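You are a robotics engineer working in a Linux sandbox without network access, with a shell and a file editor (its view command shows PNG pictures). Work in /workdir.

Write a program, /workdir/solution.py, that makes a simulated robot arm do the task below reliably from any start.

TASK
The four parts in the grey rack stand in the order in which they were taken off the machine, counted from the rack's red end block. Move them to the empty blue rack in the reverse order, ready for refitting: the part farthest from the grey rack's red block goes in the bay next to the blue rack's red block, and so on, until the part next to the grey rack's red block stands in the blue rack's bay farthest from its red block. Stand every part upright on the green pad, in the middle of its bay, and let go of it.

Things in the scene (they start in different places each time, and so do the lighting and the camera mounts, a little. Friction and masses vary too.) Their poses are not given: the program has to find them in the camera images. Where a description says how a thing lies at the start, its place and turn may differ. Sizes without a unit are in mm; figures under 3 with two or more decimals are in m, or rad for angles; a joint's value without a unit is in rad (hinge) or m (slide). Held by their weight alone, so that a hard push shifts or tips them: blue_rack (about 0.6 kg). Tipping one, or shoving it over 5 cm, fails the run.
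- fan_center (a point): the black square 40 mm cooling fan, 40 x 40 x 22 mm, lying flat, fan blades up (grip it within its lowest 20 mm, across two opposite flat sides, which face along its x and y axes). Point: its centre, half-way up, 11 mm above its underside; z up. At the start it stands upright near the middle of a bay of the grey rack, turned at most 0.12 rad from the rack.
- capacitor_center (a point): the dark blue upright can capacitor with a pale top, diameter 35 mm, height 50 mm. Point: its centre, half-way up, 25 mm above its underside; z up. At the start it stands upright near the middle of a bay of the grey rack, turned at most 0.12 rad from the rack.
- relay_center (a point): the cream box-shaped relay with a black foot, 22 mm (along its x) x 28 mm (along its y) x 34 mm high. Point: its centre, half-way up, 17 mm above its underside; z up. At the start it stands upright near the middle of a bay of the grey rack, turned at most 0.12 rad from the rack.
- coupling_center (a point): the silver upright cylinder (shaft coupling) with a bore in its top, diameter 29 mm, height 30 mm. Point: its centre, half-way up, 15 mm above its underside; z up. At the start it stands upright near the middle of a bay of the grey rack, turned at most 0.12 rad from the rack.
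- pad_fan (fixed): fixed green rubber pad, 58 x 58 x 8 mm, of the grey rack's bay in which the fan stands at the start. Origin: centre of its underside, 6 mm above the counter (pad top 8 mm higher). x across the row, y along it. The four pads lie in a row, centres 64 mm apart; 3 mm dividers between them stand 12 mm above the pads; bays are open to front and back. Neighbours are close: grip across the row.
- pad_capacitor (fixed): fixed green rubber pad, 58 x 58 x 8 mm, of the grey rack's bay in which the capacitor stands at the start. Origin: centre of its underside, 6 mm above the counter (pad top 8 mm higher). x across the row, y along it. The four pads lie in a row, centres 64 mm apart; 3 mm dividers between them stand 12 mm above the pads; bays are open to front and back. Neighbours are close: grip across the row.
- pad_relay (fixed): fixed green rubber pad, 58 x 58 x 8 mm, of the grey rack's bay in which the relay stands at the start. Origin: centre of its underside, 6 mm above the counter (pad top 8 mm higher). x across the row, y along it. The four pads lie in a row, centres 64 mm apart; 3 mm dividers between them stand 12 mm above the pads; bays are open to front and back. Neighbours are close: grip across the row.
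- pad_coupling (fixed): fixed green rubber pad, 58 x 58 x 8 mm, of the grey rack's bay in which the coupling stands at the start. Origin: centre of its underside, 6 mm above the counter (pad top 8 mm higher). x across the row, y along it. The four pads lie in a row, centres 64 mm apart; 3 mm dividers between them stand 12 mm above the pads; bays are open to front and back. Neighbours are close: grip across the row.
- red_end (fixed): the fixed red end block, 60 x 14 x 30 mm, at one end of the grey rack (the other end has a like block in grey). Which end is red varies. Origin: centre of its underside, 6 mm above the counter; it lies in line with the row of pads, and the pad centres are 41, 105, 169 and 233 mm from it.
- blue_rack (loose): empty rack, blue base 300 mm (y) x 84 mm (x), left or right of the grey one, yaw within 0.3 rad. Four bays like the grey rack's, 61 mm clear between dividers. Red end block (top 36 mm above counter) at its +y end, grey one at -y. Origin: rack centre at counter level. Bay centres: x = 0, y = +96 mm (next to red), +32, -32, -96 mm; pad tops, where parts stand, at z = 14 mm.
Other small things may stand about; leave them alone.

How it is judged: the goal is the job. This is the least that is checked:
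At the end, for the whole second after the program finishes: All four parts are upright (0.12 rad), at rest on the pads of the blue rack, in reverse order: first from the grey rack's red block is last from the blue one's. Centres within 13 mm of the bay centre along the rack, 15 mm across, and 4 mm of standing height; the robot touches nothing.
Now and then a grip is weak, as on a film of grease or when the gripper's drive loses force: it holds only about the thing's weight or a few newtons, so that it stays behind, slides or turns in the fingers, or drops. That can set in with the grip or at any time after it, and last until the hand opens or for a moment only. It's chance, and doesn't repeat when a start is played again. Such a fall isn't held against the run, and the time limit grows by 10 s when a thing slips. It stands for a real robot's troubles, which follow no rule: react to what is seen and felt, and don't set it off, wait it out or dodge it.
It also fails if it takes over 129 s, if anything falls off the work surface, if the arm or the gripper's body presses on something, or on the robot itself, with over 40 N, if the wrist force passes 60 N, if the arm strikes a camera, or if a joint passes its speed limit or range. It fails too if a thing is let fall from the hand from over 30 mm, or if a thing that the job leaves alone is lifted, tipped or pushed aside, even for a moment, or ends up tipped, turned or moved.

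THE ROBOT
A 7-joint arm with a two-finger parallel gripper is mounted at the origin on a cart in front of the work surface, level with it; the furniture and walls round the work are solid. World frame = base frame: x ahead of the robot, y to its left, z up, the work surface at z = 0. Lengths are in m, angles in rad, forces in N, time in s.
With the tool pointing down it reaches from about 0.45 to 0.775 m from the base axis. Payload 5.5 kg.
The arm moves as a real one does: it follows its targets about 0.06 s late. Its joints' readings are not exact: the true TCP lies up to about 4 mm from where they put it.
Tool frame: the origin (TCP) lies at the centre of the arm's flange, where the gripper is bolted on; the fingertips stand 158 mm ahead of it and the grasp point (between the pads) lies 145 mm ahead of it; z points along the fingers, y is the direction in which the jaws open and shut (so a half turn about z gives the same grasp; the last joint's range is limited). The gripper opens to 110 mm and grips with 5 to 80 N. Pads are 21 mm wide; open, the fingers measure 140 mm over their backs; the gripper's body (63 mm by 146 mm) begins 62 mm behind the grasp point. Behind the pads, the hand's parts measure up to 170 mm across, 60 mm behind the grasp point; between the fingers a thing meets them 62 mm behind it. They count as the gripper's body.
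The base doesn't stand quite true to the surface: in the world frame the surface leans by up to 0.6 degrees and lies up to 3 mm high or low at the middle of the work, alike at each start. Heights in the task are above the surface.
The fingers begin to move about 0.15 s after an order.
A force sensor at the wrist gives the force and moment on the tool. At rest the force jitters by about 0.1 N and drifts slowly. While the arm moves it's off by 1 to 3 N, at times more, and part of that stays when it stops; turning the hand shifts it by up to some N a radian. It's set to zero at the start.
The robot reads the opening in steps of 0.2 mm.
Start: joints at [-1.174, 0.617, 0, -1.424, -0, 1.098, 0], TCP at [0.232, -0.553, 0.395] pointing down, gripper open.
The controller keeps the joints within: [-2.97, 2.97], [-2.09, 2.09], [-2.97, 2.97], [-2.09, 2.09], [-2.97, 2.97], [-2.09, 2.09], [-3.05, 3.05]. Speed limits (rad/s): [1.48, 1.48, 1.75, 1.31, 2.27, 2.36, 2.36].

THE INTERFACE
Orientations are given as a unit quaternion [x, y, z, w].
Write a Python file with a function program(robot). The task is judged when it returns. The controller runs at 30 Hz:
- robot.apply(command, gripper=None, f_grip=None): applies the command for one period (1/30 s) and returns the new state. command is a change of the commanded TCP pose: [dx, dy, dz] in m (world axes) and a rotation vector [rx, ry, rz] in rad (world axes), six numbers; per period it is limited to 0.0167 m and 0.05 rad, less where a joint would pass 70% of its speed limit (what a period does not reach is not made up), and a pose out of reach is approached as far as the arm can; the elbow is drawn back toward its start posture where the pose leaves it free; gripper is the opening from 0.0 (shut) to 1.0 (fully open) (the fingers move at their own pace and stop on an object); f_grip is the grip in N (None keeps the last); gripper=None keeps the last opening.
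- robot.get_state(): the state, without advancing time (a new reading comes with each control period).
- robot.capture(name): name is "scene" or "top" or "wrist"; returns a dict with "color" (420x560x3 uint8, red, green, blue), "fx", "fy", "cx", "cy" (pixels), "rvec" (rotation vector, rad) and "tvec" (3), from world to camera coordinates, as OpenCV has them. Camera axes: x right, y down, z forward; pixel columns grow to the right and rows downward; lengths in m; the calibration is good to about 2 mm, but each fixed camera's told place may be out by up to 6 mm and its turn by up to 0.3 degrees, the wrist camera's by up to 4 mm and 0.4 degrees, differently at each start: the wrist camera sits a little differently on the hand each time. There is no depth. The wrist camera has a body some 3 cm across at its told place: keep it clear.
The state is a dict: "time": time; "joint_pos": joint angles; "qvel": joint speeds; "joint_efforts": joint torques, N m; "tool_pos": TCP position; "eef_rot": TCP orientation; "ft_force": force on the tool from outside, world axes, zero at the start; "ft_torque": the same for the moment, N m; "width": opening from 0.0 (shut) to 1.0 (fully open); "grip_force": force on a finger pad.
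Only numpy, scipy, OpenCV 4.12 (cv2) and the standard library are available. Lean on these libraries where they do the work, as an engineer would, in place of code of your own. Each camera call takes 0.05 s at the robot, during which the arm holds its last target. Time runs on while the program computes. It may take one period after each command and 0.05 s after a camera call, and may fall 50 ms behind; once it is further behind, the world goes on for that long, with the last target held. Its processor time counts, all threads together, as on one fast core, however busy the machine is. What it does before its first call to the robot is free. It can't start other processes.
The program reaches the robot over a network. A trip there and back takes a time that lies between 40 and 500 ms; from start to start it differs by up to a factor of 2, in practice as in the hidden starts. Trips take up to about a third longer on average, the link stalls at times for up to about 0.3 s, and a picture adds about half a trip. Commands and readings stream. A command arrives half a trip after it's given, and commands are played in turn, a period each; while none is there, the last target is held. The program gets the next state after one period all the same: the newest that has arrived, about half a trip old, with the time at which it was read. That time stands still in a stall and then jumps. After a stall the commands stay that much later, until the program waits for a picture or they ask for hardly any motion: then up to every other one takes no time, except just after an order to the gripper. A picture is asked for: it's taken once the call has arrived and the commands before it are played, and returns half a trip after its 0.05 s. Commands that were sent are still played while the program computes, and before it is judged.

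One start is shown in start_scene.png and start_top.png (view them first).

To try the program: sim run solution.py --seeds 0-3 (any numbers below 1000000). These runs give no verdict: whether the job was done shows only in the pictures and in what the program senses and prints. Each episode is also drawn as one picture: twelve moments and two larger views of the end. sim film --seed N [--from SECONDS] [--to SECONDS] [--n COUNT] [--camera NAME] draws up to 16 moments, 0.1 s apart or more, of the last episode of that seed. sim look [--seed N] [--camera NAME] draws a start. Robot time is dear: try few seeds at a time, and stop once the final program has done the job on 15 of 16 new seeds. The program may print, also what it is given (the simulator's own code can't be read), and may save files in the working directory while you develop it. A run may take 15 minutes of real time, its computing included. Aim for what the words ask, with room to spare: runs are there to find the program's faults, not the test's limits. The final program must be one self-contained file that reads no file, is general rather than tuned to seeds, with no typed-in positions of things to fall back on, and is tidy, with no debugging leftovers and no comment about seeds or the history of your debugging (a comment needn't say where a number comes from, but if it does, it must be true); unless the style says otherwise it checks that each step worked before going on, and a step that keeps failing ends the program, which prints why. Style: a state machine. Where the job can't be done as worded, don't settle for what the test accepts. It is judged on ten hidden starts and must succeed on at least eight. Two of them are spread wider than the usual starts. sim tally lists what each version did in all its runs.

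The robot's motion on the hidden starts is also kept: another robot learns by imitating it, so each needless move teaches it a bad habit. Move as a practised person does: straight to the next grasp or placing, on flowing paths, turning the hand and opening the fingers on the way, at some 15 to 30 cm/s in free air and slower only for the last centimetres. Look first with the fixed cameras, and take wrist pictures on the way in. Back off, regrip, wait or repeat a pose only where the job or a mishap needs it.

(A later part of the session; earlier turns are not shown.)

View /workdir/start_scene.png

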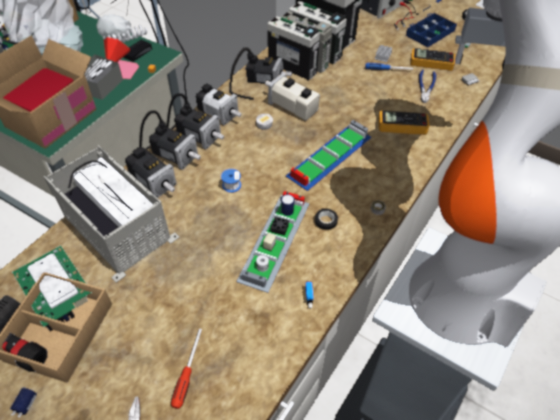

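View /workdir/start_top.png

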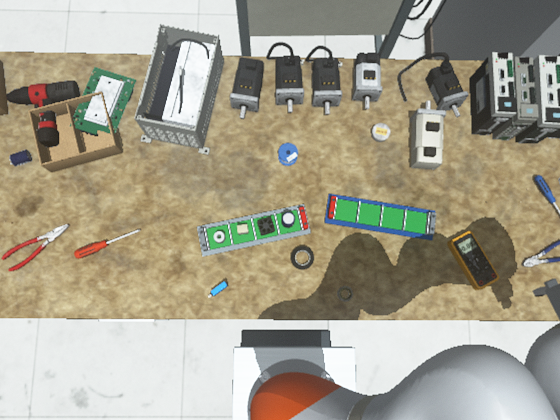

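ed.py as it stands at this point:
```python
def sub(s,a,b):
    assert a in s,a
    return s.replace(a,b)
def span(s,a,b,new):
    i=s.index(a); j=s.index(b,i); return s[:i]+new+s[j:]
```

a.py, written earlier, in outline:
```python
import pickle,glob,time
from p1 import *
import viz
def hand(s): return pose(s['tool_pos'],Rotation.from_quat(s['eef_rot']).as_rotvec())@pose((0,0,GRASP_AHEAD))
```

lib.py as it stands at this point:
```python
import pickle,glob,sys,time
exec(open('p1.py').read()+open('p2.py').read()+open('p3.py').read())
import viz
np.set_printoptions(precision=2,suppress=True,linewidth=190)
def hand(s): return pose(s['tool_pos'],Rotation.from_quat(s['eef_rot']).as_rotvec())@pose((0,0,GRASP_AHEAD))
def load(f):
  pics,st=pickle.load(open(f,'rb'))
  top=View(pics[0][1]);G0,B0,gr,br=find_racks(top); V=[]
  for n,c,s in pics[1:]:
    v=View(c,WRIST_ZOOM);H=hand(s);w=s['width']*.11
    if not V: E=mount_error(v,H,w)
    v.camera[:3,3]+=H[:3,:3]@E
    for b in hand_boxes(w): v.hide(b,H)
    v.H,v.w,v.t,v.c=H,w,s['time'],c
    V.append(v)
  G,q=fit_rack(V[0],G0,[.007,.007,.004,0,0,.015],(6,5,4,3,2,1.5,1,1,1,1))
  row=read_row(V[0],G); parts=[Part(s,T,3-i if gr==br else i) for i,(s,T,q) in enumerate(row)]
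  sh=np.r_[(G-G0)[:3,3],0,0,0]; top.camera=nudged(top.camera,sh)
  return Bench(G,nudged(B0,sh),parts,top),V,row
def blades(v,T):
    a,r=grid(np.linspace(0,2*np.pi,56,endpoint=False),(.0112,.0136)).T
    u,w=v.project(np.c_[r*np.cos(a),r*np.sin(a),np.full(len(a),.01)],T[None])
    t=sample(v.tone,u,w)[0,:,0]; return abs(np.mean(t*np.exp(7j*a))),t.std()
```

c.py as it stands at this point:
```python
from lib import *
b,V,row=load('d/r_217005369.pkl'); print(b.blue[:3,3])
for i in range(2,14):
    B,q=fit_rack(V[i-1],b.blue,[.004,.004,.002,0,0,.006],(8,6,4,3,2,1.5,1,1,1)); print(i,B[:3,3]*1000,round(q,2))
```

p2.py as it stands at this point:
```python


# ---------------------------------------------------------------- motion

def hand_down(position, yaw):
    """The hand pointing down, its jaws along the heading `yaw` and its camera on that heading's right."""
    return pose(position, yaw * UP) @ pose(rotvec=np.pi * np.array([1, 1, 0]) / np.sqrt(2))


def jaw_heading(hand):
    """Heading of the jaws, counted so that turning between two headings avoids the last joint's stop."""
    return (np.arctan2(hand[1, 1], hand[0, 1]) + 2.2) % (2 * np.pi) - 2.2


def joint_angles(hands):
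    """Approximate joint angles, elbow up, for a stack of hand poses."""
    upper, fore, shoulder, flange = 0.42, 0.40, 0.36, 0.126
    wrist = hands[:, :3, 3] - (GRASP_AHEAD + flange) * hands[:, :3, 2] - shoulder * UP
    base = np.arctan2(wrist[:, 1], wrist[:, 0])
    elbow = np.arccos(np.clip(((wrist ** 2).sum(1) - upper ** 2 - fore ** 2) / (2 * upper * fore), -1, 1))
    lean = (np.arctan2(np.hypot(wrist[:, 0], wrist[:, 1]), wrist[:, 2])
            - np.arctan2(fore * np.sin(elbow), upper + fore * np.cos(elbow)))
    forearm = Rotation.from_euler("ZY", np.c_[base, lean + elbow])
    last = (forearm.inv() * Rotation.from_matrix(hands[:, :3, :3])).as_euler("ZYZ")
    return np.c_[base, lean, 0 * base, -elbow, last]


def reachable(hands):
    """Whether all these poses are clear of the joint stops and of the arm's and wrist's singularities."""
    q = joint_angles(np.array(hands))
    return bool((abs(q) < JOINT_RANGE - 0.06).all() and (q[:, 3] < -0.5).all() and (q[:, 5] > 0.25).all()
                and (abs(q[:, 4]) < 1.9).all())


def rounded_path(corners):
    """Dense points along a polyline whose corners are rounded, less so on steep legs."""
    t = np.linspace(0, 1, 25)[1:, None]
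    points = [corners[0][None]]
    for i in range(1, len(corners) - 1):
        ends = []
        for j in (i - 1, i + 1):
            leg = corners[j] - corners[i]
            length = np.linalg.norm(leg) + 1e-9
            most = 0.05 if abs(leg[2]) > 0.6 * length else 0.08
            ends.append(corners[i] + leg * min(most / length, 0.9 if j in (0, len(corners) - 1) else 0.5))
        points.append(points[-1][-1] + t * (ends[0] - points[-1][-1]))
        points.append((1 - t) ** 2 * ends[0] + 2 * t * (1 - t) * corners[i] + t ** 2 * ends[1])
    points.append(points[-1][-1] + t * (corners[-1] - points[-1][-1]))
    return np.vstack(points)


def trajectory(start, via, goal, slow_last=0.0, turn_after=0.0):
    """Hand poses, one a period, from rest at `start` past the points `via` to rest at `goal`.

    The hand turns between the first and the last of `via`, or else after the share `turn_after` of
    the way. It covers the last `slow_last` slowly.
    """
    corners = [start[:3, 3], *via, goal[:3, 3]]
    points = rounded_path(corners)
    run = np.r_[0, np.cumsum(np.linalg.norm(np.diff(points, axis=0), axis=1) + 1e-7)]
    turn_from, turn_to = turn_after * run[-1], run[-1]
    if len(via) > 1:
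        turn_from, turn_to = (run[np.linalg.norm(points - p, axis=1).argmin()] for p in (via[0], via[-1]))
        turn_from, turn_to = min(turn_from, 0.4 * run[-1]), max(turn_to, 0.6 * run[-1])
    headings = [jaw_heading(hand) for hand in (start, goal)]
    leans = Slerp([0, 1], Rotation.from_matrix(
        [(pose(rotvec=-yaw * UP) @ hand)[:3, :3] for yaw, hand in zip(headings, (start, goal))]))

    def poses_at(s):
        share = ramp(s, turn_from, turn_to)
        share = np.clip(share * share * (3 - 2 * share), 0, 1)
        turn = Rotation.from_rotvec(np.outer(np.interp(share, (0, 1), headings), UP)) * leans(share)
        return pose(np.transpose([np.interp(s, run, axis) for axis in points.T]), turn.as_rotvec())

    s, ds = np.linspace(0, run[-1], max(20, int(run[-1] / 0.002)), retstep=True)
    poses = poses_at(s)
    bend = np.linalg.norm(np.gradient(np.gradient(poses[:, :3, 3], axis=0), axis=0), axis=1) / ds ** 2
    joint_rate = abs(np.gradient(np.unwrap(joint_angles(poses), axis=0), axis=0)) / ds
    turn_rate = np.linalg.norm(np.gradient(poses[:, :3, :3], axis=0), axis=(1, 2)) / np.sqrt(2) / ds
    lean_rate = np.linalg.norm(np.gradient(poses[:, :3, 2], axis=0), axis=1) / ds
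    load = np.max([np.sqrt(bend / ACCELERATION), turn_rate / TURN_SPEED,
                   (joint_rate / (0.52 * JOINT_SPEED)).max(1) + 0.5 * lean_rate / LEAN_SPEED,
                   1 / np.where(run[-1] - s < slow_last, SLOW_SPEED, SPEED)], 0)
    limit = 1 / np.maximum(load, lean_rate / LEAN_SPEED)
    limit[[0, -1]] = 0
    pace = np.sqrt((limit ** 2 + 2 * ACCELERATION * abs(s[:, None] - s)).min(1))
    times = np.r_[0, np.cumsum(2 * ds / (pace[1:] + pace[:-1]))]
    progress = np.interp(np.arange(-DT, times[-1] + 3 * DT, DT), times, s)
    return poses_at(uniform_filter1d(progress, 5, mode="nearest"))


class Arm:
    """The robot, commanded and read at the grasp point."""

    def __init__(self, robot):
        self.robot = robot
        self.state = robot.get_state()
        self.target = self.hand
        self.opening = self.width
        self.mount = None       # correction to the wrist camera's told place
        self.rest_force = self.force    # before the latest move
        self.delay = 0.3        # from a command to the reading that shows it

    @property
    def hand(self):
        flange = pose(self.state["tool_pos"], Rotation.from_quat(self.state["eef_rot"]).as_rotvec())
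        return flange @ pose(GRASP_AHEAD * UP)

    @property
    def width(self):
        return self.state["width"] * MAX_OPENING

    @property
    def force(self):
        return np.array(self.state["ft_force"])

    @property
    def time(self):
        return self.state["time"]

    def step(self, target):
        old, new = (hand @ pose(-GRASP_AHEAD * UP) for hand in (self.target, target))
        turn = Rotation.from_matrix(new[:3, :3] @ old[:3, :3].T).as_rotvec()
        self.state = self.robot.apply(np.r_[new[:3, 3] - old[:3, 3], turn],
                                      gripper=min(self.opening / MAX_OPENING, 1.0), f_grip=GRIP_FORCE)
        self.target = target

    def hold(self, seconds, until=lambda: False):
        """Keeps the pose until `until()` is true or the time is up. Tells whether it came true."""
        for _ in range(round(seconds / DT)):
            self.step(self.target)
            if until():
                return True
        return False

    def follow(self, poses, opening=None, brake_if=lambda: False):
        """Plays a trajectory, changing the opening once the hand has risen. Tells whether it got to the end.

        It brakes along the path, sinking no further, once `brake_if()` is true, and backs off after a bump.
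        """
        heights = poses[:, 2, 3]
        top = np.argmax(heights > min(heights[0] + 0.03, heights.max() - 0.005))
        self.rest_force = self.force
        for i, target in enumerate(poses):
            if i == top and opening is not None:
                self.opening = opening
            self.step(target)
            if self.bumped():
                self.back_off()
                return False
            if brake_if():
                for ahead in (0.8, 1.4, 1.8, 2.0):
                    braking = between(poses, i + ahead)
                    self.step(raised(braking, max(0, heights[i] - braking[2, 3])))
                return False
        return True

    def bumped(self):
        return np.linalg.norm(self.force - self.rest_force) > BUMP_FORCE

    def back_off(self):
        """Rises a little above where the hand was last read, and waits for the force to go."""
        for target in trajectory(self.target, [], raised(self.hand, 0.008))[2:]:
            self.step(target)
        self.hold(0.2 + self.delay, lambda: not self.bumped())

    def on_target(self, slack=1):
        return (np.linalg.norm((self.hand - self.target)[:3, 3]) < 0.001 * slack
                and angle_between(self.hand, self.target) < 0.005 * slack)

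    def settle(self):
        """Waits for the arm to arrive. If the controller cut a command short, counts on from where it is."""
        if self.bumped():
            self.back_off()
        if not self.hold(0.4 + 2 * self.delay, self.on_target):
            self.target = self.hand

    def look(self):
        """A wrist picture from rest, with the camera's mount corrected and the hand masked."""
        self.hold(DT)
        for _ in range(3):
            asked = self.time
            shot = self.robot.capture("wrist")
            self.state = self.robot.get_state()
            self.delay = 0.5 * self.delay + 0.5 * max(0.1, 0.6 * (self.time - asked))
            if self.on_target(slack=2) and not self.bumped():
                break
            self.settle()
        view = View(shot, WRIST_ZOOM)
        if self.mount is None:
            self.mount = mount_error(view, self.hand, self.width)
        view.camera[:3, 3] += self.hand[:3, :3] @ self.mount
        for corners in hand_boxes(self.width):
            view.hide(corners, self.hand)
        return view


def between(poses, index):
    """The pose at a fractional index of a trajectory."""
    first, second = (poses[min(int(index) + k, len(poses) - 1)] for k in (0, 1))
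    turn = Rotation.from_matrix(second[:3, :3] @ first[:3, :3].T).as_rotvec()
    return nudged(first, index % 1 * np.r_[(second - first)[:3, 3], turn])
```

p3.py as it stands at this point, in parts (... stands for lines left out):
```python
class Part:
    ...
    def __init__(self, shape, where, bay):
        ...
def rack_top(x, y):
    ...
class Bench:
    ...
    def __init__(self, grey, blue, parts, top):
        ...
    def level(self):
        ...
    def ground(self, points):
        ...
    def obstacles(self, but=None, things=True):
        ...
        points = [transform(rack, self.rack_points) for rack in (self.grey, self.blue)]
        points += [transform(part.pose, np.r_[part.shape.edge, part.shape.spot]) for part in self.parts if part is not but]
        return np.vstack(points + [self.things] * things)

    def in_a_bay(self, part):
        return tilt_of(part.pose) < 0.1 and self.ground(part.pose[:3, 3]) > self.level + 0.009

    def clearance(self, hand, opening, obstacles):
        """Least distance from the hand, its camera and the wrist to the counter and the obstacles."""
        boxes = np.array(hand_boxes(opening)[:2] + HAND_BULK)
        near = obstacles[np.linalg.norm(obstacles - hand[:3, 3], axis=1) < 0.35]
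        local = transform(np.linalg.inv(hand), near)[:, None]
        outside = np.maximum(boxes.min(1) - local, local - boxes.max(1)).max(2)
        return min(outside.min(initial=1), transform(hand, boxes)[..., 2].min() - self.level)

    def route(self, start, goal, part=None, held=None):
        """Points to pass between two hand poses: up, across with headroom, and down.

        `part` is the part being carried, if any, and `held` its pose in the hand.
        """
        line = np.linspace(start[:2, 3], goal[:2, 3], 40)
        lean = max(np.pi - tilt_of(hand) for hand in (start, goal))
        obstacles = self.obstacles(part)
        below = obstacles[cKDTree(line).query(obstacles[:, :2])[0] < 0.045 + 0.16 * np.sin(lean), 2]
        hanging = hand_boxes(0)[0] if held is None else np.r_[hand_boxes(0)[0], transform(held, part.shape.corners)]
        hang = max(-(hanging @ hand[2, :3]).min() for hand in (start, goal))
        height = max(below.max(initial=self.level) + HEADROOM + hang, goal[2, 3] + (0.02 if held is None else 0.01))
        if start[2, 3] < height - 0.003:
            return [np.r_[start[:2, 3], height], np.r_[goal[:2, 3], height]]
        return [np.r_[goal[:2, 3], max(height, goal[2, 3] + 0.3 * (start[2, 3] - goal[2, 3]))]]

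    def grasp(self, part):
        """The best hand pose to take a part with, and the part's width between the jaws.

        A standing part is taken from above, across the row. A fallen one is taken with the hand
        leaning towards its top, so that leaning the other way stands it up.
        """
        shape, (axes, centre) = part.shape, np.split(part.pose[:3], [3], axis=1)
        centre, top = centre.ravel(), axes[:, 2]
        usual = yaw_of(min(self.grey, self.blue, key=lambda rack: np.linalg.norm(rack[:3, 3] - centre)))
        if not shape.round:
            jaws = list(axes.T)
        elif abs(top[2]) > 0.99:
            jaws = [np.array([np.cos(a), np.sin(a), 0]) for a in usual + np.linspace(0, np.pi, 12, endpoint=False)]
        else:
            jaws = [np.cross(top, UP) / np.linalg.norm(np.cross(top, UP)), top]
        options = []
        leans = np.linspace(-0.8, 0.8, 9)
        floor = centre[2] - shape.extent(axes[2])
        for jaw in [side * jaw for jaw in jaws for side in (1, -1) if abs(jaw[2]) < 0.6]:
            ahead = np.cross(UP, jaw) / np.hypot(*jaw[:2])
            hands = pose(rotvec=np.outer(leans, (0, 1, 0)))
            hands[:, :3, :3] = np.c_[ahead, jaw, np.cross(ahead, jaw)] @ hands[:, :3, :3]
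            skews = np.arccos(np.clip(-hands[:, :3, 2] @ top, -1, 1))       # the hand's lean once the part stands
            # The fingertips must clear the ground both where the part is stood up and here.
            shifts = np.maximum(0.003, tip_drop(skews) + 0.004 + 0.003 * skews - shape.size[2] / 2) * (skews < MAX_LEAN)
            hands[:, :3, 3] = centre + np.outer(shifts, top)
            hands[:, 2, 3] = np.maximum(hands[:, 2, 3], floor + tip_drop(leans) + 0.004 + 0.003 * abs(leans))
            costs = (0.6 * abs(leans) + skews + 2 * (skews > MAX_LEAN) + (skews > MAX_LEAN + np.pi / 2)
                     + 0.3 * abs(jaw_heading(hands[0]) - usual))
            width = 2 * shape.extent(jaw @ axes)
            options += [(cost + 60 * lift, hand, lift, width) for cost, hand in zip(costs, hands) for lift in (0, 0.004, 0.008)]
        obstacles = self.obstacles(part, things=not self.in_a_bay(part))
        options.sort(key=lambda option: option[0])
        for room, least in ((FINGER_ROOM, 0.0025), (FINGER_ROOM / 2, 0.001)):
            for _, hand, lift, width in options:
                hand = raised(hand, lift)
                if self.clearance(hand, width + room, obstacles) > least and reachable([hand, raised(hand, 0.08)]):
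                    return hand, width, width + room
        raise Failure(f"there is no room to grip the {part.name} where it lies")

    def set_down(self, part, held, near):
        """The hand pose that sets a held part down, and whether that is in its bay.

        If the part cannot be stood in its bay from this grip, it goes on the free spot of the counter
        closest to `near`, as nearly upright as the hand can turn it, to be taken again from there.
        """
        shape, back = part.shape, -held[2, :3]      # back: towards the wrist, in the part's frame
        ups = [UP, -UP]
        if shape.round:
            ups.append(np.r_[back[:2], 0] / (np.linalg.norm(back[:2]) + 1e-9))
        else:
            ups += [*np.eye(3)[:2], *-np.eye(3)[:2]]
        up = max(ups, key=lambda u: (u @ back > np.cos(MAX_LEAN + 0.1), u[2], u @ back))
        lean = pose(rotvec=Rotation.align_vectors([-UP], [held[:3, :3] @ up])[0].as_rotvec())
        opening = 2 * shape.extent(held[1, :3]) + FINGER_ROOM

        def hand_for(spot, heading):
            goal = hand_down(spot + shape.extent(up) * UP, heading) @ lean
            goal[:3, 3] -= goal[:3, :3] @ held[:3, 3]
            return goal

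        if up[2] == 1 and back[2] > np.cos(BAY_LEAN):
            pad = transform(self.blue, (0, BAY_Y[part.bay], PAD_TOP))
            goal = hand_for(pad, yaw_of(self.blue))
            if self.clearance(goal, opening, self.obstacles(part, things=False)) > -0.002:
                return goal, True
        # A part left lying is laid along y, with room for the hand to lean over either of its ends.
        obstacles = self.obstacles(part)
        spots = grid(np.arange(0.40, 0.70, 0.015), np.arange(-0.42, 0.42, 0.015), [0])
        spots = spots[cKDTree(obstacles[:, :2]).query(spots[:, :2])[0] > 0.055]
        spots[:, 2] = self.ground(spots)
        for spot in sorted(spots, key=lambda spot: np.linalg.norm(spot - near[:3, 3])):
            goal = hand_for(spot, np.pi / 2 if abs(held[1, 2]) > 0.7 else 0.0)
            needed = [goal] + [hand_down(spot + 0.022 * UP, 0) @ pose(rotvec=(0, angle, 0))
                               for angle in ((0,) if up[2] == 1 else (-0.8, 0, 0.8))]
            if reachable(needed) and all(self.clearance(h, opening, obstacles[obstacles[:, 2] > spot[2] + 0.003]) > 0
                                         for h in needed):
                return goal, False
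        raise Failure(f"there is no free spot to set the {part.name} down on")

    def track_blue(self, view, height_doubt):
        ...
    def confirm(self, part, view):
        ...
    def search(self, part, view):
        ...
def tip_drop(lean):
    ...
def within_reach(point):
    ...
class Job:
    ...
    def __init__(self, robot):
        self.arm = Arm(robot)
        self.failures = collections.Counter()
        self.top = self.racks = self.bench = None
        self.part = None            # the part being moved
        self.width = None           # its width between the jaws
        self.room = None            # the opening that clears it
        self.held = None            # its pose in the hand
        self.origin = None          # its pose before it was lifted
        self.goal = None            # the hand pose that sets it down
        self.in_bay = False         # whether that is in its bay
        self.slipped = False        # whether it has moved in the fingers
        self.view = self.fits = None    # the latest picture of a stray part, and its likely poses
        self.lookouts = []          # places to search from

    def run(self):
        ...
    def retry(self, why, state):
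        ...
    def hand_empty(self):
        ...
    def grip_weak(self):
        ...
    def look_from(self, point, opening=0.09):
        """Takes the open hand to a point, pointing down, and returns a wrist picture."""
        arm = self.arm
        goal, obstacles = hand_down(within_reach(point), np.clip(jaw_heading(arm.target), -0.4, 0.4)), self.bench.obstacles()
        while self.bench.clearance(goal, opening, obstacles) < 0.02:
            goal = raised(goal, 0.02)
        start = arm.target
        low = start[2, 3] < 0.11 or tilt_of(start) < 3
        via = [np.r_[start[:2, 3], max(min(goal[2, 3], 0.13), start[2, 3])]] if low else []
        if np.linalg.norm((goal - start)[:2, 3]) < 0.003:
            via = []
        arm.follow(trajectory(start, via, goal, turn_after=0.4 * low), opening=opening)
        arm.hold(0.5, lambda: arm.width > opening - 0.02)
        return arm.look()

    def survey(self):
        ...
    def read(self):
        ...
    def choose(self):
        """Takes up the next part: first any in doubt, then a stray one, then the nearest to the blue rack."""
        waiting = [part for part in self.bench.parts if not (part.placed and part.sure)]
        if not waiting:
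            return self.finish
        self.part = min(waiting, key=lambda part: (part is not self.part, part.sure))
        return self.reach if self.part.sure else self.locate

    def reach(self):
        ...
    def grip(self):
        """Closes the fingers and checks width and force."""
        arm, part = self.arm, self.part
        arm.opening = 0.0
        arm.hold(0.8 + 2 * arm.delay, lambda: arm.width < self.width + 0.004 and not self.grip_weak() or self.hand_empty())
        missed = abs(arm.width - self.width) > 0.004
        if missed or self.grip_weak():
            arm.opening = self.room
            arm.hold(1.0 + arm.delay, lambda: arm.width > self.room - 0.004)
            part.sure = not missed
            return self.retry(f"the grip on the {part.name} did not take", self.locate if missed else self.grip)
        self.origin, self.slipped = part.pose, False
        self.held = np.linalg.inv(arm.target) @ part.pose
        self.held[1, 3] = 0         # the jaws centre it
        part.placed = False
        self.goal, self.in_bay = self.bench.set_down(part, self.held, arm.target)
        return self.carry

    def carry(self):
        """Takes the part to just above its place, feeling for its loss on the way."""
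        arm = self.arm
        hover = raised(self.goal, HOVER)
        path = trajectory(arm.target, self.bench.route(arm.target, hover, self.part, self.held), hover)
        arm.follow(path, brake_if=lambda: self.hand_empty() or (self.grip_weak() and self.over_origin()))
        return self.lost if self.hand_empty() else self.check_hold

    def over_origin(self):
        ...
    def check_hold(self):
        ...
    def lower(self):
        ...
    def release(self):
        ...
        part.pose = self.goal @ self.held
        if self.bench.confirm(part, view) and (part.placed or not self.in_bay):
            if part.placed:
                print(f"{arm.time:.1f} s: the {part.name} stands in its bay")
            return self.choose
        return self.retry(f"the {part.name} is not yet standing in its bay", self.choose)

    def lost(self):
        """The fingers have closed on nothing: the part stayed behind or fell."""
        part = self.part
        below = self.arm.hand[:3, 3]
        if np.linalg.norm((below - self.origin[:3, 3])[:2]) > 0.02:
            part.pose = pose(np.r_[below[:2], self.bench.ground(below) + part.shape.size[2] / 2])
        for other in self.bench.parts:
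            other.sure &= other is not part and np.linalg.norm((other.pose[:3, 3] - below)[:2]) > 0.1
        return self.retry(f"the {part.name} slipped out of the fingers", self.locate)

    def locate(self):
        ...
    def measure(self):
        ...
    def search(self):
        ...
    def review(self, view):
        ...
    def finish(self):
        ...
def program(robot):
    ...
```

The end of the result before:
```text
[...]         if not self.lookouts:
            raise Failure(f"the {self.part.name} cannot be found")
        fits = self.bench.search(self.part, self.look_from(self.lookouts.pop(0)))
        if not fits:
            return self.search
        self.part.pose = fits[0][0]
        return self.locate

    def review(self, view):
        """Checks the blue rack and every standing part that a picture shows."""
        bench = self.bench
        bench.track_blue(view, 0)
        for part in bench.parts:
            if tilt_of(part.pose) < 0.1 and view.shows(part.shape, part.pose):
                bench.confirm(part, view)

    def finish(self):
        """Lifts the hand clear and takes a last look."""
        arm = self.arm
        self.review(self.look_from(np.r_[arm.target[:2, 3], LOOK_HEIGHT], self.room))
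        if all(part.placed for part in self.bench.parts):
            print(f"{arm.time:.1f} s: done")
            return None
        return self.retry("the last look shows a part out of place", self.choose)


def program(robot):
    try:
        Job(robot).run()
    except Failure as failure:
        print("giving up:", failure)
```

```bash
cd /workdir; python3 - <<'E'
from ed import *
s=open('p2.py').read()
s=span(s,"            most = 0.05 if","        points.append(points[-1][-1] + t * (ends[0]",'''            most = np.clip(length - 0.025, 0.02, 0.05) if abs(leg[2]) > 0.6 * length else 0.08
            ends.append(corners[i] + leg * min(most / length, 0.9 if j in (0, len(corners) - 1) else 0.5))
''')
s=sub(s,"whose corners are rounded, less so on steep legs.","with rounded corners. Steep legs keep a straight stretch.")
s=sub(s,'''        """Plays a trajectory, changing the opening once the hand has risen. Tells whether it got to the end.

        It brakes along the path, sinking no further, once `brake_if()` is true, and backs off after a bump.
''','''        """Plays a trajectory and tells whether it got to the end.

        The fingers go to `opening` once the hand has risen. When `brake_if()` comes true the hand
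        brakes along the path, sinking no further. After a bump it backs off.
''')
s=sub(s,'''        self.mount = None       # correction to the wrist camera's told place
        self.rest_force = self.force    # before the latest move
        self.delay = 0.3        # from a command to the reading that shows it
''','''        self.mount = None               # correction to the wrist camera's told place
        self.rest_force = self.force    # wrist force before the latest move
        self.delay = 0.3                # from a command to the reading that shows it, s
''')
open('p2.py','w').write(s)
s=open('p3.py').read()
s=sub(s,"    def clearance(",'''    def bay_taken(self, part):
        """Whether another part has strayed into this part's bay."""
        centre = standing(part.shape, self.blue, part.bay)
        return any(np.linalg.norm((other.pose - centre)[:2, 3]) < 0.045 for other in self.parts if other is not part)

    def clearance(''')
s=sub(s,"back[2] > np.cos(BAY_LEAN):","back[2] > np.cos(BAY_LEAN) and not self.bay_taken(part):")
s=sub(s,'''"""Takes up the next part: first any in doubt, then a stray one, then the nearest to the blue rack."""''','''"""Goes on with the same part, or with one in doubt, or else with the nearest to the blue rack."""''')
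s=sub(s,"key=lambda part: (part is not self.part, part.sure))","key=lambda part: (self.bench.bay_taken(part), part is not self.part, part.sure))")
s=sub(s,'''        line = np.linspace(start''','''        if np.linalg.norm((goal - start)[:2, 3]) < 0.005 and angle_between(start, goal) < 0.15:
            return []
        line = np.linspace(start''')
s=span(s,"        part = self.part\n        below = self.arm.hand","        return self.retry(f\"the {part.name} slipped",'''        part, below = self.part, self.arm.hand[:3, 3]
        part.sure = False
        if np.linalg.norm((below - self.origin[:3, 3])[:2]) > 0.02:
            part.pose = pose(np.r_[below[:2], self.bench.ground(below) + part.shape.size[2] / 2])
            for other in self.bench.parts:
                if np.linalg.norm((other.pose - part.pose)[:2, 3]) < 0.1:
                    other.sure = False
''')
s=span(s,"        arm = self.arm\n        goal, obstacles = hand_down","        arm.hold(0.5, lambda",'''        arm, start, obstacles = self.arm, self.arm.target, self.bench.obstacles()
        goal = hand_down(within_reach(point), np.clip(jaw_heading(start), -0.4, 0.4))
        while self.bench.clearance(goal, opening, obstacles) < 0.02:
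            goal = raised(goal, 0.02)
        low = start[2, 3] < 0.11
        sideways = np.linalg.norm((goal - start)[:2, 3]) > 0.003
        via = [np.r_[start[:2, 3], min(goal[2, 3], 0.13)]] if low and sideways else []
        arm.follow(trajectory(start, via, goal, turn_after=0.4 * low), opening=opening)
''')
s=sub(s,"        arm.hold(0.5, lambda: arm.width > opening - 0.02)\n","        arm.hold(0.5, lambda: arm.width > opening - 0.01)\n")
s=sub(s,'''        arm.hold(0.8 + 2 * arm.delay, lambda: arm.width < self.width + 0.004 and not self.grip_weak() or self.hand_empty())
''','''        arm.hold(0.8 + 2 * arm.delay,
                 lambda: self.hand_empty() or (arm.width < self.width + 0.004 and not self.grip_weak()))
''')
s=sub(s,"The best hand pose to take a part with, and the part's width between the jaws.","The best hand pose to take a part with, the part's width in the jaws, and how far to open them.")
s=sub(s,'''        shape, (axes, centre) = part.shape, np.split(part.pose[:3], [3], axis=1)
        centre, top = centre.ravel(), axes[:, 2]
''','''        shape, axes, centre, top = part.shape, part.pose[:3, :3], part.pose[:3, 3], part.pose[:3, 2]
''')
s=sub(s,"def lost(self)","def lost(self)")
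s=span(s,"        self.part = None   ","\n    def run",'''        self.part = None        # the part being moved
        self.width = None       # its width between the jaws
        self.room = None        # the opening that clears it
        self.held = None        # its pose in the hand
        self.origin = None      # its pose before it was lifted
        self.goal = None        # the hand pose that sets it down
        self.in_bay = False     # whether that is in its bay
        self.slipped = False    # whether it has moved in the fingers
        self.view = None        # the latest picture of it when it has strayed
        self.fits = []          # its likely poses in that picture
        self.lookouts = []      # places to search for it from
''')
open('p3.py','w').write(s)
E
wc -l p?.py; cat p1.py; awk 'length>120{print FILENAME":"FNR}' p?.py
```

```bash
cd /workdir; for s in $(seq 100 139); do sim look --seed $s --camera top; done | awk '{print $2}' > looks.txt; cat > c.py <<'E'
from lib import *
d=pickle.load(open(glob.glob('d/p_*')[0],'rb'))['top']
for f in open('looks.txt').read().split():
    c=dict(d);c['color']=cv2.imread(f)[...,::-1].copy(); v=View(c); r=find_racks(v)
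    if r is None: print(f,'FAIL'); continue
    b=Bench(r[0],r[1],[],v)
    bays=np.array([transform(k,(0,y,0)) for k in r[:2] for y in BAY_Y])
    print(f[-11:],r[0][:2,3],round(yaw_of(r[0]),2),r[1][:2,3],round(yaw_of(r[1]),2),r[2:],'r',np.linalg.norm(bays,axis=1).min().round(2),np.linalg.norm(bays,axis=1).max().round(2),'thing',b.thing_finder.query(bays[:,:2])[0].min().round(3),len(b.things),c['color'].mean().round())
E
python3 c.py
```

```text
  434 p1.py
  203 p2.py
  528 p3.py
 1165 total
"""Move four parts from the grey rack to the blue rack, in reverse order.

The top camera finds the racks. Wrist pictures, matched against the known shapes, give the exact
poses of racks and parts and check every step. `Job` is the state machine that does the work.
Lengths are in m. A pose is a 4x4 matrix. The hand's pose is that of its grasp point.
"""
import collections
import copy
import itertools

import cv2
import numpy as np
from scipy.ndimage import uniform_filter1d
from scipy.optimize import linear_sum_assignment
from scipy.spatial import cKDTree
from scipy.spatial.transform import Rotation, Slerp

cv2.setNumThreads(1)

DT = 1 / 30
UP = np.array([0.0, 0.0, 1.0])

# Hand
GRASP_AHEAD = 0.145      # flange to grasp point
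TIP_AHEAD = 0.013        # grasp point to fingertips
MAX_OPENING = 0.110
GRIP_FORCE = 15.0        # N: ample for these parts, and they slide in the fingers before the wrist is overloaded
FINGER_ROOM = 0.022      # how much wider than a part the fingers open
WRIST_ZOOM = 1.01        # on the wrist camera's told focal length: makes seen heights match felt ones

# Arm
SPEED, SLOW_SPEED, ACCELERATION = 0.28, 0.06, 0.9
TURN_SPEED, LEAN_SPEED = 1.0, 0.5      # rad/s
TOUCH_FORCE, BUMP_FORCE = 6.0, 14.0      # N
JOINT_RANGE = np.array([2.97, 2.09, 2.97, 2.09, 2.97, 2.09, 3.05])
JOINT_SPEED = np.array([1.48, 1.48, 1.75, 1.31, 2.27, 2.36, 2.36])

# Racks, in a rack's own frame: x across the row, y along it, z up from the counter
BAY_Y = np.array([-0.096, -0.032, 0.032, 0.096])
PAD_HALF = 0.0285        # as a pad shows in pictures
PAD_TOP, BASE_TOP = 0.014, 0.006
DIVIDER_TOP, BLOCK_TOP, BLOCK_Y = 0.026, 0.036, 0.137

# Job
HOVER = 0.022            # height above its place at which a carried part is looked at
HEADROOM = 0.025         # kept above whatever the hand passes over
LOOK_HEIGHT = 0.16       # of the grasp point, when looking for one part
MAX_LEAN = 0.85          # of the hand, when it rights a fallen part on the counter
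BAY_LEAN = 0.3           # of the hand, when it stands a part in a bay
GOOD_FIT = 0.62          # the least score at which a shape counts as seen
MAX_TRIES = 6


class Failure(Exception):
    """The job cannot go on."""


# ---------------------------------------------------------------- geometry

def pose(position=(0, 0, 0), rotvec=(0, 0, 0)):
    """One pose, or a stack of them, from positions and rotation vectors."""
    position, rotvec = np.broadcast_arrays(np.asarray(position, float), np.asarray(rotvec, float))
    out = np.zeros(position.shape[:-1] + (4, 4))
    out[..., :3, :3] = Rotation.from_rotvec(rotvec.copy()).as_matrix()
    out[..., :3, 3] = position
    out[..., 3, 3] = 1
    return out


def nudged(base, steps):
    """`base` shifted by steps[..., :3] and turned about its own origin by steps[..., 3:]."""
    steps = np.asarray(steps, float)
    out = pose(rotvec=steps[..., 3:]) @ base
    out[..., :3, 3] = base[..., :3, 3] + steps[..., :3]
    return out


def raised(base, height):
    return nudged(base, [0, 0, height, 0, 0, 0])


def transform(frame, points):
    return np.asarray(points) @ frame[:3, :3].T + frame[:3, 3]


def yaw_of(frame):
    return np.arctan2(frame[1, 0], frame[0, 0])


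def tilt_of(frame):
    return np.arccos(np.clip(frame[..., 2, 2], -1, 1))


def angle_between(first, second):
    return Rotation.from_matrix(first[:3, :3].T @ second[:3, :3]).magnitude()


def grid(*axes):
    return np.array(list(itertools.product(*axes)), float)


def ramp(value, zero, one):
    return np.clip((value - zero) / (one - zero), 0, 1)


# ---------------------------------------------------------------- pictures

BLACK, NAVY, CREAM, SILVER = range(4)


class View:
    """A picture with its calibration and the colour maps that shapes are matched against."""

    def __init__(self, shot, zoom=1.0):
        self.intrinsics = np.array([[zoom * shot["fx"], 0, shot["cx"]], [0, zoom * shot["fy"], shot["cy"]], [0, 0, 1]])
        self.camera = np.linalg.inv(pose(np.ravel(shot["tvec"]), np.ravel(shot["rvec"])))
        red, level, blue = cv2.split(cv2.GaussianBlur(shot["color"].astype(np.float32), (3, 3), 0.5))
        self.shade, green = cv2.log(red + 8), cv2.log(level + 8)
        r, b = self.shade - green, cv2.log(blue + 8) - green        # colour ratios change little in shadow
        excess = level - np.maximum(red, blue)
        self.green = ramp(excess, 0, 0.45 * level + 5) * ramp(excess, 12, 22)      # glare tints dark things a little
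        spread = np.maximum(np.maximum(red, blue), level) - np.minimum(np.minimum(red, blue), level)
        self.red = ramp(r, 0.5, 0.9)
        self.blue = ramp(b - r, 0.6, 0.9) * ramp(b, 0.1, 0.3)
        self.wood = ramp(b - r, -0.26, -0.34) * ramp(r, 0.0, 0.05) * ramp(r, 0.4, 0.3)
        # Edges are steps in `tone`. Pads, rack and counter get one brightness, so shadows on them make none.
        ground = np.maximum(np.maximum(self.green, self.blue), self.wood * ramp(b - r, -0.34, -0.44))
        self.tone = cv2.GaussianBlur(cv2.merge([
            (1 - ground) * (green - 4.9) / 0.35, np.clip(r, -0.5, 0.5) / 0.15, np.clip(b, -0.5, 0.5) / 0.15]), (3, 3), 0.7)
        neutral = ramp(np.hypot(r, b), 0.17, 0.09)
        self.paint = cv2.merge([
            ramp(level, 120, 75) * ramp(spread, 28, 18) * ramp(b - r, 0.45, 0.3),
            ramp(b - r, 0.2, 0.35) * ramp(b, 0.0, 0.1) * ramp(r, -0.55, -0.42) * ramp(level, 130, 90),
            ramp(b, -0.05, -0.11) * ramp(b - r, -0.42, -0.32) * ramp(abs(r - 0.03), 0.13, 0.07)
            * ramp(level, 45, 65),
            neutral * ramp(level, 35, 65)])
        self.clear = np.ones(level.shape, np.float32)       # 0 where the hand is in the way

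    def project(self, points, frames=np.eye(4)):
        """Pixel columns and rows of `points`, which are given in `frames` (one pose or a stack)."""
        matrix = self.intrinsics @ (np.linalg.inv(self.camera) @ frames)[..., :3, :]
        rays = matrix.astype(np.float32) @ np.c_[points, np.ones(len(points))].T.astype(np.float32)
        depth = np.maximum(rays[..., 2, :], 1e-3)
        return rays[..., 0, :] / depth, rays[..., 1, :] / depth

    def shows(self, shape, where):
        """Whether nearly all of a shape at this pose would be in plain sight."""
        return sample(self.clear, *self.project(shape.spot, where[None])).mean() > 0.9

    def hide(self, corners, frame):
        """Marks what a convex body covers as not to be trusted."""
        hull = cv2.convexHull(np.stack(self.project(corners, frame), -1)).astype(np.int32)
        cv2.fillConvexPoly(self.clear, hull, 0)
        cv2.polylines(self.clear, [hull], True, 0, 4)


def sample(image, u, v):
    return cv2.remap(image, u, v, cv2.INTER_LINEAR, borderMode=cv2.BORDER_CONSTANT, borderValue=0)


def weighted_mean(matches, weights, clear):
    """Mean match of a shape's points. A hidden point counts half, and as a poor match."""
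    hidden = 0.5 * (1 - clear)
    return (weights * (clear * matches + hidden * 0.4)).sum(-1) / ((weights * (clear + hidden)).sum(-1) + 1e-9)


def refine(score, start, spread, reaches, count=120):
    """Cross-entropy search for the pose with the best score(poses, reach) near `start`.

    `spread` is the uncertainty of the six coordinates of `nudged`. `reaches` has an entry a round:
    how many pixels off an edge may be and still count. Returns the pose and its score.
    """
    rng = np.random.default_rng(0)
    mean, cov = np.zeros(6), np.eye(6)
    for reach in reaches:
        steps = rng.multivariate_normal(mean, cov, count)
        steps[0] = mean
        scores = score(nudged(start, steps * spread), reach) - 0.002 * (steps ** 2 * (np.array(spread) > 0)).sum(1)
        elite = steps[np.argsort(-scores)[:count // 7]]
        mean, cov = elite.mean(0), 0.2 * cov + np.cov(elite.T)
    best = nudged(start, mean * spread)
    return best, float(score(best[None], reaches[-1])[0])


# ---------------------------------------------------------------- shapes

class Shape:
    """A box or cylinder about its centre, as points on its edges and painted points on its faces."""

    def __init__(self, name, size, paint, round_=False, bevel=0.0):
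        self.name, self.size, self.round = name, np.array(size), round_
        half = self.size / 2
        if round_:
            angles = np.linspace(0, 2 * np.pi, 16, endpoint=False)
            outline = np.c_[np.cos(angles), np.sin(angles)] * half[:2]
        else:
            cuts = [(0, bevel), (bevel, 0)] if bevel else [(0, 0)]
            outline = np.array([(x, y) * (half[:2] - cut) for x, y in ((1, 1), (-1, 1), (-1, -1), (1, -1))
                                for cut in cuts[::x * y]])
        self.corners = np.array([[x, y, z] for x, y in outline for z in (-half[2], half[2])])
        outline = np.c_[outline, np.zeros(len(outline))]
        sides = np.roll(outline, -1, 0) - outline
        normals = np.cross(sides, UP) / np.linalg.norm(sides, axis=1)[:, None]
        edges, spots = [], []
        for i, (corner, side, normal) in enumerate(zip(outline, sides, normals)):
            per_side = 6 if np.linalg.norm(side) > 0.015 else 1
            for along in (np.arange(per_side) + 0.5) / per_side:
                at = corner + along * side
                for end in (-1, 1):
                    edges.append([at + end * half[2] * UP, side / per_side, normal, end * UP])
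                    if i % 2 == 0 or not round_:
                        spots += [(inward * at + end * half[2] * UP, end * UP, inward) for inward in (0.5, 0.8)]
                spots += [(at + z * half[2] * UP, normal, 0.5) for z in (-0.88, -0.3, 0.3, 0.8)]
            for z in (-0.75, -0.25, 0.25, 0.75):
                edges.append([corner + z * half[2] * UP, half[2] / 2 * UP, normal, normals[i - 1]])
        self.edge, self.edge_run, *self.edge_faces = np.array(edges).transpose(1, 0, 2)
        self.sharp = np.einsum("ij,ij->i", *self.edge_faces) < 0.5
        self.spot, self.spot_normal, self.spot_area = map(np.array, zip(*spots))
        self.spot_paint = np.array([paint(point / half) for point in self.spot])

    def score(self, view, poses, reach):
        """How well the picture shows this shape at each of `poses`, from 0 to 1."""
        eye = (np.linalg.inv(poses) @ view.camera[:, 3])[:, :3]

        def facing(points, normals):
            return eye @ normals.T - np.einsum("ij,ij->i", points, normals)

        first, second = (facing(self.edge, normals) > 0 for normals in self.edge_faces)
        u, v = view.project(self.edge, poses)
        du, dv = np.subtract(view.project(self.edge + self.edge_run, poses), (u, v))
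        length = np.hypot(du, dv) + np.float32(1e-6)
        du, dv = du / length * np.float32(reach), dv / length * np.float32(reach)
        step = sample(view.tone, u + dv, v - du) - sample(view.tone, u - dv, v + du)
        step = np.einsum("ijk,ijk->ij", step, step)
        weight = length * ((first ^ second) + 0.4 * (first & second & self.sharp))
        edges = weighted_mean(step / (step + 1), weight, sample(view.clear, u, v))

        u, v = view.project(self.spot, poses)
        match = sample(view.paint, u, v)[:, np.arange(len(self.spot)), self.spot_paint]
        weight = np.maximum(facing(self.spot, self.spot_normal), 0) * self.spot_area
        faces = weighted_mean(match, weight, sample(view.clear, u, v))
        return 0.6 * edges + 0.4 * faces

    def extent(self, direction):
        """How far the shape reaches from its centre along directions given in its own frame."""
        return (direction @ self.corners.T).max(-1)

    def scorer(self, *views):
        return lambda poses, reach: np.mean([self.score(view, poses, reach) for view in views], 0)


SHAPES = [
    Shape("fan", (0.040, 0.040, 0.020), lambda p: BLACK, bevel=0.0025),     # its frame, without the hub
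    Shape("capacitor", (0.035, 0.035, 0.050), lambda p: SILVER if p[2] > 0.99 else NAVY, round_=True),
    Shape("relay", (0.022, 0.028, 0.034), lambda p: BLACK if p[2] < -0.85 else CREAM),
    Shape("coupling", (0.029, 0.029, 0.030), lambda p: SILVER, round_=True),
]
FINGER_PAD = Shape("finger pad", (0.021, 0.003, 0.026), lambda p: BLACK)


def hand_boxes(opening):
    """The two fingers and the body, as corner points in the hand's frame."""
    half = opening / 2
    fingers = [grid((-0.011, 0.011), (side * half, side * (half + 0.015)), (-0.075, TIP_AHEAD)) for side in (-1, 1)]
    return fingers + [grid((-0.0315, 0.0315), (-0.085, 0.085), (-0.110, -0.072))]


# The body, the wrist camera and the wrist, for keeping clear of things.
HAND_BULK = [grid((-0.032, 0.032), (-0.085, 0.085), (-0.16, -0.060)),
             grid((-0.102, 0), (-0.026, 0.026), (-0.151, -0.099)),
             grid((-0.07, 0.07), (-0.07, 0.07), (-0.33, -0.16))]


def mount_error(view, hand, opening):
    """The wrist camera's true place less its told one, in the hand's frame, from the finger pads."""
    pads = [pose((0, side * (opening + 0.0025) / 2, 0)) for side in (-1, 1)]

    def score(hands, reach):
        return np.mean([FINGER_PAD.score(view, hands @ pad, reach) for pad in pads], 0)

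    seen, _ = refine(score, hand, [0.0025] * 3 + [0] * 3, (5, 4, 3, 2, 1.5, 1, 1, 1))
    return hand[:3, :3].T @ (hand[:3, 3] - seen[:3, 3])


def fit_rack(view, guess, spread, reaches):
    """A rack's pose and the quality of the fit, from the outlines of its green pads."""
    eye = transform(np.linalg.inv(guess), view.camera[:3, 3])
    runs = np.linspace(-0.023, 0.023, 7)
    points, outward = [], []
    for centre, side in itertools.product(BAY_Y, (-1, 1)):
        z = BASE_TOP if side * eye[0] > PAD_HALF else PAD_TOP
        points += [(side * PAD_HALF, centre + run, z) for run in runs]
        outward += [(side, 0, 0)] * len(runs)
        # Seen from beyond a divider or an end block, the green ends at that one's top edge.
        limits = [(PAD_HALF, PAD_TOP), (0.0305, DIVIDER_TOP), (BLOCK_Y - 0.007 - side * centre, BLOCK_TOP)]
        y, z = min(limits, key=lambda edge: (edge[0] - side * (eye[1] - centre)) / (eye[2] - edge[1]))
        points += [(run, centre + side * y, z) for run in runs]
        outward += [(0, side, 0)] * len(runs)
    pixel = np.linalg.norm(eye) / view.intrinsics[0, 0]
    points, outward = np.array(points), np.array(outward) * pixel
    clear = sample(view.clear, *view.project(points, guess[None]))[0] > 0.99
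    if clear.sum() < 12:
        return guess, 0.0
    points, outward = points[clear], outward[clear]

    def score(poses, reach):
        inside = sample(view.green, *view.project(points - reach * outward, poses))
        outside = sample(view.green, *view.project(points + reach * outward, poses))
        return (inside - outside).mean(1)

    return refine(score, guess, spread, reaches, 160)


def find_racks(view):
    """The grey rack's pose, the blue rack's pose, and at which end (+1 or -1 in y) each is red."""
    cell = 0.002
    x, y = np.mgrid[0.2:0.9:cell, -0.8:0.8:cell]
    u, v = view.project(np.c_[x.ravel(), y.ravel(), np.full(x.size, PAD_TOP)])
    green = (sample(view.green, u.reshape(x.shape), v.reshape(x.shape)) > 0.6).astype(np.uint8)
    rows = cv2.morphologyEx(green, cv2.MORPH_CLOSE, cv2.getStructuringElement(cv2.MORPH_ELLIPSE, (11, 11)))

    def share(colour, rack, xs, ys, z):
        return sample(colour, *view.project(grid(xs, ys, [z]), rack[None])).mean()

    found = []
    for contour in cv2.findContours(rows, cv2.RETR_EXTERNAL, cv2.CHAIN_APPROX_SIMPLE)[0]:
        (column, row), (length, width), angle = cv2.minAreaRect(contour)
        if length < width:
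            length, width, angle = width, length, angle - 90
        if 0.21 < length * cell < 0.29 and 0.04 < width * cell < 0.085:
            guess = pose((x[0, 0] + row * cell, y[0, 0] + column * cell, 0), -np.radians(angle) * UP)
            rack, _ = fit_rack(view, guess, [0.003, 0.005, 0, 0, 0, 0.03], (2, 1.5, 1, 1, 1))
            reds = [share(view.red, rack, np.linspace(-0.02, 0.02, 7), [end * BLOCK_Y], BLOCK_TOP) for end in (-1, 1)]
            if abs(reds[1] - reds[0]) > 0.2:
                blue = share(view.blue, rack, (-0.037, 0.037), np.linspace(-0.12, 0.12, 13), BASE_TOP)
                found.append((blue, rack, 1 if reds[1] > reds[0] else -1))
    if len(found) != 2:
        return None
    (_, grey, grey_red), (_, blue, blue_red) = sorted(found, key=lambda entry: entry[0])
    return grey, blue, grey_red, blue_red


def standing(shape, rack, bay):
    """The pose of a part that stands in the middle of a bay."""
    return rack @ pose((0, BAY_Y[bay], PAD_TOP + shape.size[2] / 2))


def fit_standing(shape, view, guess, within):
    spread = [within, within, 0, 0, 0, 0 if shape.round else 0.07]
    return refine(shape.scorer(view), guess, spread, (3, 2, 1.5, 1, 1), 80)


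def read_row(view, rack):
    """For each bay of a full rack: the shape that stands in it, its pose, and the quality of the fit."""
    offsets = np.linspace(-0.009, 0.009, 7)
    steps = grid(offsets, offsets, [0], [0], [0], [0])
    tries = [[nudged(standing(shape, rack, bay), steps) for shape in SHAPES] for bay in range(4)]
    scores = np.array([[shape.score(view, poses, 2.5) for shape, poses in zip(SHAPES, row)] for row in tries])
    return [(SHAPES[kind], *fit_standing(SHAPES[kind], view, tries[bay][kind][scores[bay, kind].argmax()], 0.002))
            for bay, kind in zip(*linear_sum_assignment(-scores.max(2)))]


def fit_held(shape, view, hand, held):
    """A part's pose in the hand, and whether it has moved from `held`."""
    view = copy.copy(view)      # the fingers hide nothing of what is between them
    view.clear = np.ones_like(view.clear)
    view.hide(hand_boxes(0)[2], hand)

    def score(poses, reach):
        return shape.score(view, hand @ poses, reach)

    # Between the fingers it can slide along x and z and turn about y.
    seen, quality = refine(score, held, [0.002, 0, 0.003, 0, 0.05, 0], (4, 3, 2, 1.5, 1, 1))
    if quality < 0.78:
        tries = nudged(held, grid(np.linspace(-0.012, 0.012, 7), [0], np.linspace(-0.003, 0.033, 10),
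                                  [0], np.linspace(-1.5, 1.5, 17), [0]))
        for i in np.argsort(-score(tries, 4))[:5]:
            other, other_quality = refine(score, tries[i], [0.002, 0, 0.003, 0, 0.1, 0], (3, 2, 1.5, 1, 1), 80)
            if other_quality > quality + 0.03:
                seen, quality = other, other_quality
    shift = (seen - held)[:3, 3]
    if abs(shift[2]) > 0.004 or angle_between(seen, held) > 0.08:
        return seen, True
    # One picture tells distance less well than the grip does: keep only the direction in which it is seen.
    sight = transform(np.linalg.inv(hand), view.camera[:3, 3]) - seen[:3, 3]
    return nudged(held, [shift[0] - shift[2] * sight[0] / sight[2], 0, 0, 0, 0, 0]), False


def resting_turns(shape):
    """The ways a shape can rest on a flat surface: standing, on its head, or on a side."""
    headings = np.linspace(0, 2 * np.pi, 20, endpoint=False)
    flat = headings[:1] if shape.round else headings[:10]
    ways = [((0, 0, 0), flat), ((np.pi, 0, 0), flat), ((np.pi / 2, 0, 0), headings)]
    if shape.size[0] != shape.size[1]:
        ways.append(((0, np.pi / 2, 0), headings))
    return np.concatenate([pose(rotvec=np.outer(yaws, UP)) @ pose(rotvec=tip) for tip, yaws in ways])


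def fit_loose(shape, views, guess):
    """A part's pose, free in all six coordinates, and the quality of the fit."""
    return refine(shape.scorer(*views), guess, [0.003, 0.003, 0.004, 0.2, 0.2, 0.2], (4, 3, 3, 2, 2, 1.5, 1, 1))


def top_evidence(shape, view, where):
    """How much the +z face of the fan or the capacitor looks like its top, from 0 to 1; NaN if unseen."""
    height = shape.size[2] / 2
    sight = transform(np.linalg.inv(where), view.camera[:3, 3]) - height * UP
    if sight[2] < 0.22 * np.linalg.norm(sight):
        return np.nan
    angle, radius = grid(np.linspace(0, 2 * np.pi, 56, endpoint=False), shape.size[0] * np.array([0.28, 0.34])).T
    u, v = view.project(np.c_[radius * np.cos(angle), radius * np.sin(angle), np.full(len(angle), height)], where[None])
    if sample(view.clear, u, v).mean() < 0.8:
        return np.nan
    if shape.name == "capacitor":
        return sample(view.paint, u, v)[..., SILVER].mean()
    ring = sample(view.shade, u, v)[0]
    return ramp(abs(np.mean(ring * np.exp(7j * angle))) / (ring.std() + 0.02), 0.1, 0.35)      # seven blades


def end_like(where, other):
    """`where` or the same pose end for end, whichever points more as `other` does."""
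    return where if where[:3, 2] @ other[:3, 2] >= 0 else where @ pose(rotvec=(np.pi, 0, 0))


def right_way_round(shape, views, where):
    """`where` or the same pose end for end, whichever the pictures bear out; `where` if they do not tell."""
    ways = np.array([where, where @ pose(rotvec=(np.pi, 0, 0))])
    if shape.name == "relay":
        evidence = shape.scorer(*views)(ways, 1.5)
    elif shape.name == "coupling":      # its two ends look alike
        evidence = ways[:, 2, 2].round()
    else:
        evidence = [np.nansum([top_evidence(shape, view, way) - 0.35 for view in views]) for way in ways]
    return ways[np.argmax(evidence)]
p1.py:129
p3.py:59
p3.py:125
p3.py:319
p3.py:474
p3.py:491
```

```text
/look_9.png [0.51 0.24] -0.19 [ 0.55 -0.11] 0.33 (1, 1) r 0.51 0.63 thing 0.076 16968 155.0
look_10.png [ 0.47 -0.05] 0.09 [0.52 0.28] -0.04 (-1, 1) r 0.46 0.64 thing 0.105 17547 149.0
look_11.png [0.48 0.07] -0.11 [ 0.53 -0.29] 0.05 (-1, 1) r 0.47 0.66 thing 0.048 17403 152.0
look_12.png [ 0.56 -0.12] 0.19 [0.52 0.24] 0.07 (1, 1) r 0.54 0.62 thing 0.063 18321 148.0
look_13.png [0.5  0.14] -0.34 [ 0.41 -0.21] -0.17 (1, 1) r 0.44 0.58 thing 0.053 17550 150.0
look_14.png [0.54 0.12] 0.01 [ 0.52 -0.27] 0.03 (-1, 1) r 0.54 0.64 thing 0.071 16083 148.0
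look_15.png [ 0.51 -0.23] -0.04 [0.52 0.12] -0.2 (-1, 1) r 0.5 0.6 thing 0.062 17949 146.0
look_16.png [0.43 0.21] 0.05 [ 0.38 -0.16] 0.21 (1, 1) r 0.36 0.52 thing 0.091 16941 128.0
look_17.png [0.53 0.24] -0.21 [ 0.43 -0.13] 0.12 (1, 1) r 0.42 0.64 thing 0.064 16878 131.0
look_18.png [ 0.49 -0.26] -0.12 [0.49 0.13] -0.02 (1, 1) r 0.49 0.6 thing 0.064 17829 142.0
look_19.png [ 0.39 -0.12] -0.05 [0.48 0.22] 0.07 (1, 1) r 0.4 0.57 thing 0.107 17325 138.0
look_20.png [0.45 0.05] 0.1 [ 0.51 -0.31] 0.29 (-1, 1) r 0.45 0.67 thing 0.063 17892 146.0
look_21.png [0.41 0.2 ] -0.35 [ 0.39 -0.17] -0.21 (1, 1) r 0.39 0.53 thing 0.107 17253 134.0
look_22.png [0.5  0.09] 0.02 [ 0.53 -0.23] -0.25 (-1, 1) r 0.51 0.6 thing 0.047 17916 135.0
look_23.png [ 0.44 -0.22] 0.09 [0.46 0.11] -0.02 (-1, 1) r 0.45 0.55 thing 0.119 17463 137.0
look_24.png [ 0.43 -0.28] 0.12 [0.53 0.09] -0.12 (-1, 1) r 0.46 0.58 thing 0.062 17022 137.0
look_25.png [0.48 0.12] 0.22 [ 0.49 -0.25] -0.02 (-1, 1) r 0.49 0.6 thing 0.09 17778 147.0
look_26.png [0.45 0.16] -0.13 [ 0.4  -0.18] -0.11 (1, 1) r 0.42 0.53 thing 0.06 17331 147.0
look_27.png [ 0.53 -0.25] -0.21 [0.58 0.14] 0.22 (-1, 1) r 0.57 0.61 thing 0.065 17463 126.0
look_28.png [0.52 0.15] -0.17 [ 0.52 -0.23] -0.24 (-1, 1) r 0.51 0.59 thing 0.065 18108 148.0
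look_29.png [0.46 0.17] 0.08 [ 0.42 -0.16] -0.09 (-1, 1) r 0.44 0.52 thing 0.056 17352 146.0
look_30.png [0.44 0.24] 0.16 [ 0.48 -0.08] 0.05 (-1, 1) r 0.47 0.54 thing 0.048 18237 143.0
look_31.png [0.43 0.22] -0.09 [ 0.46 -0.12] -0.17 (-1, 1) r 0.44 0.54 thing 0.101 16341 132.0
look_32.png [ 0.47 -0.16] -0.23 [0.53 0.17] -0.17 (-1, 1) r 0.49 0.61 thing 0.119 16776 153.0
look_33.png [ 0.46 -0.11] 0.03 [0.52 0.23] -0.07 (-1, 1) r 0.46 0.62 thing 0.105 16674 151.0
look_34.png [0.48 0.17] -0.23 [ 0.4  -0.17] 0.19 (-1, 1) r 0.39 0.57 thing 0.098 16767 133.0
look_35.png [0.39 0.32] 0.28 [ 0.4  -0.08] 0.26 (1, 1) r 0.38 0.55 thing 0.077 15888 138.0
look_36.png [0.43 0.2 ] 0.23 [ 0.45 -0.14] 0.17 (-1, 1) r 0.43 0.52 thing 0.067 16323 128.0
look_37.png [ 0.53 -0.27] -0.05 [0.58 0.08] 0.21 (-1, 1) r 0.56 0.64 thing 0.062 15915 150.0
look_38.png [ 0.6 -0.1] 0.26 [0.55 0.24] -0.05 (-1, 1) r 0.57 0.66 thing 0.069 17589 130.0
look_39.png [ 0.53 -0.07] -0.06 [0.5  0.27] 0.0 (-1, 1) r 0.53 0.62 thing 0.047 16620 134.0
look_40.png [0.5  0.19] -0.25 [ 0.43 -0.15] 0.01 (-1, 1) r 0.43 0.59 thing 0.109 16725 125.0
look_41.png [ 0.47 -0.11] 0.18 [0.42 0.25] 0.21 (-1, 1) r 0.45 0.53 thing 0.101 16992 143.0
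look_42.png [0.56 0.28] 0.04 [ 0.52 -0.08] 0.22 (-1, 1) r 0.5 0.67 thing 0.072 17781 141.0
look_43.png [ 0.41 -0.11] 0.15 [0.48 0.24] 0.08 (1, 1) r 0.4 0.58 thing 0.109 18240 153.0
look_44.png [0.58 0.09] 0.25 [ 0.54 -0.27] -0.04 (-1, 1) r 0.57 0.65 thing 0.075 16872 145.0
look_45.png [0.58 0.22] -0.12 [ 0.63 -0.11] -0.22 (1, 1) r 0.59 0.67 thing 0.062 17373 136.0
look_46.png [0.59 0.05] 0.07 [ 0.55 -0.3 ] -0.09 (1, 1) r 0.59 0.67 thing 0.073 15885 127.0
look_47.png [0.49 0.08] 0.29 [ 0.53 -0.28] -0.17 (-1, 1) r 0.49 0.63 thing 0.048 18390 148.0
look_48.png [0.44 0.25] -0.3 [ 0.47 -0.13] -0.21 (1, 1) r 0.44 0.57 thing 0.073 17991 144.0
```

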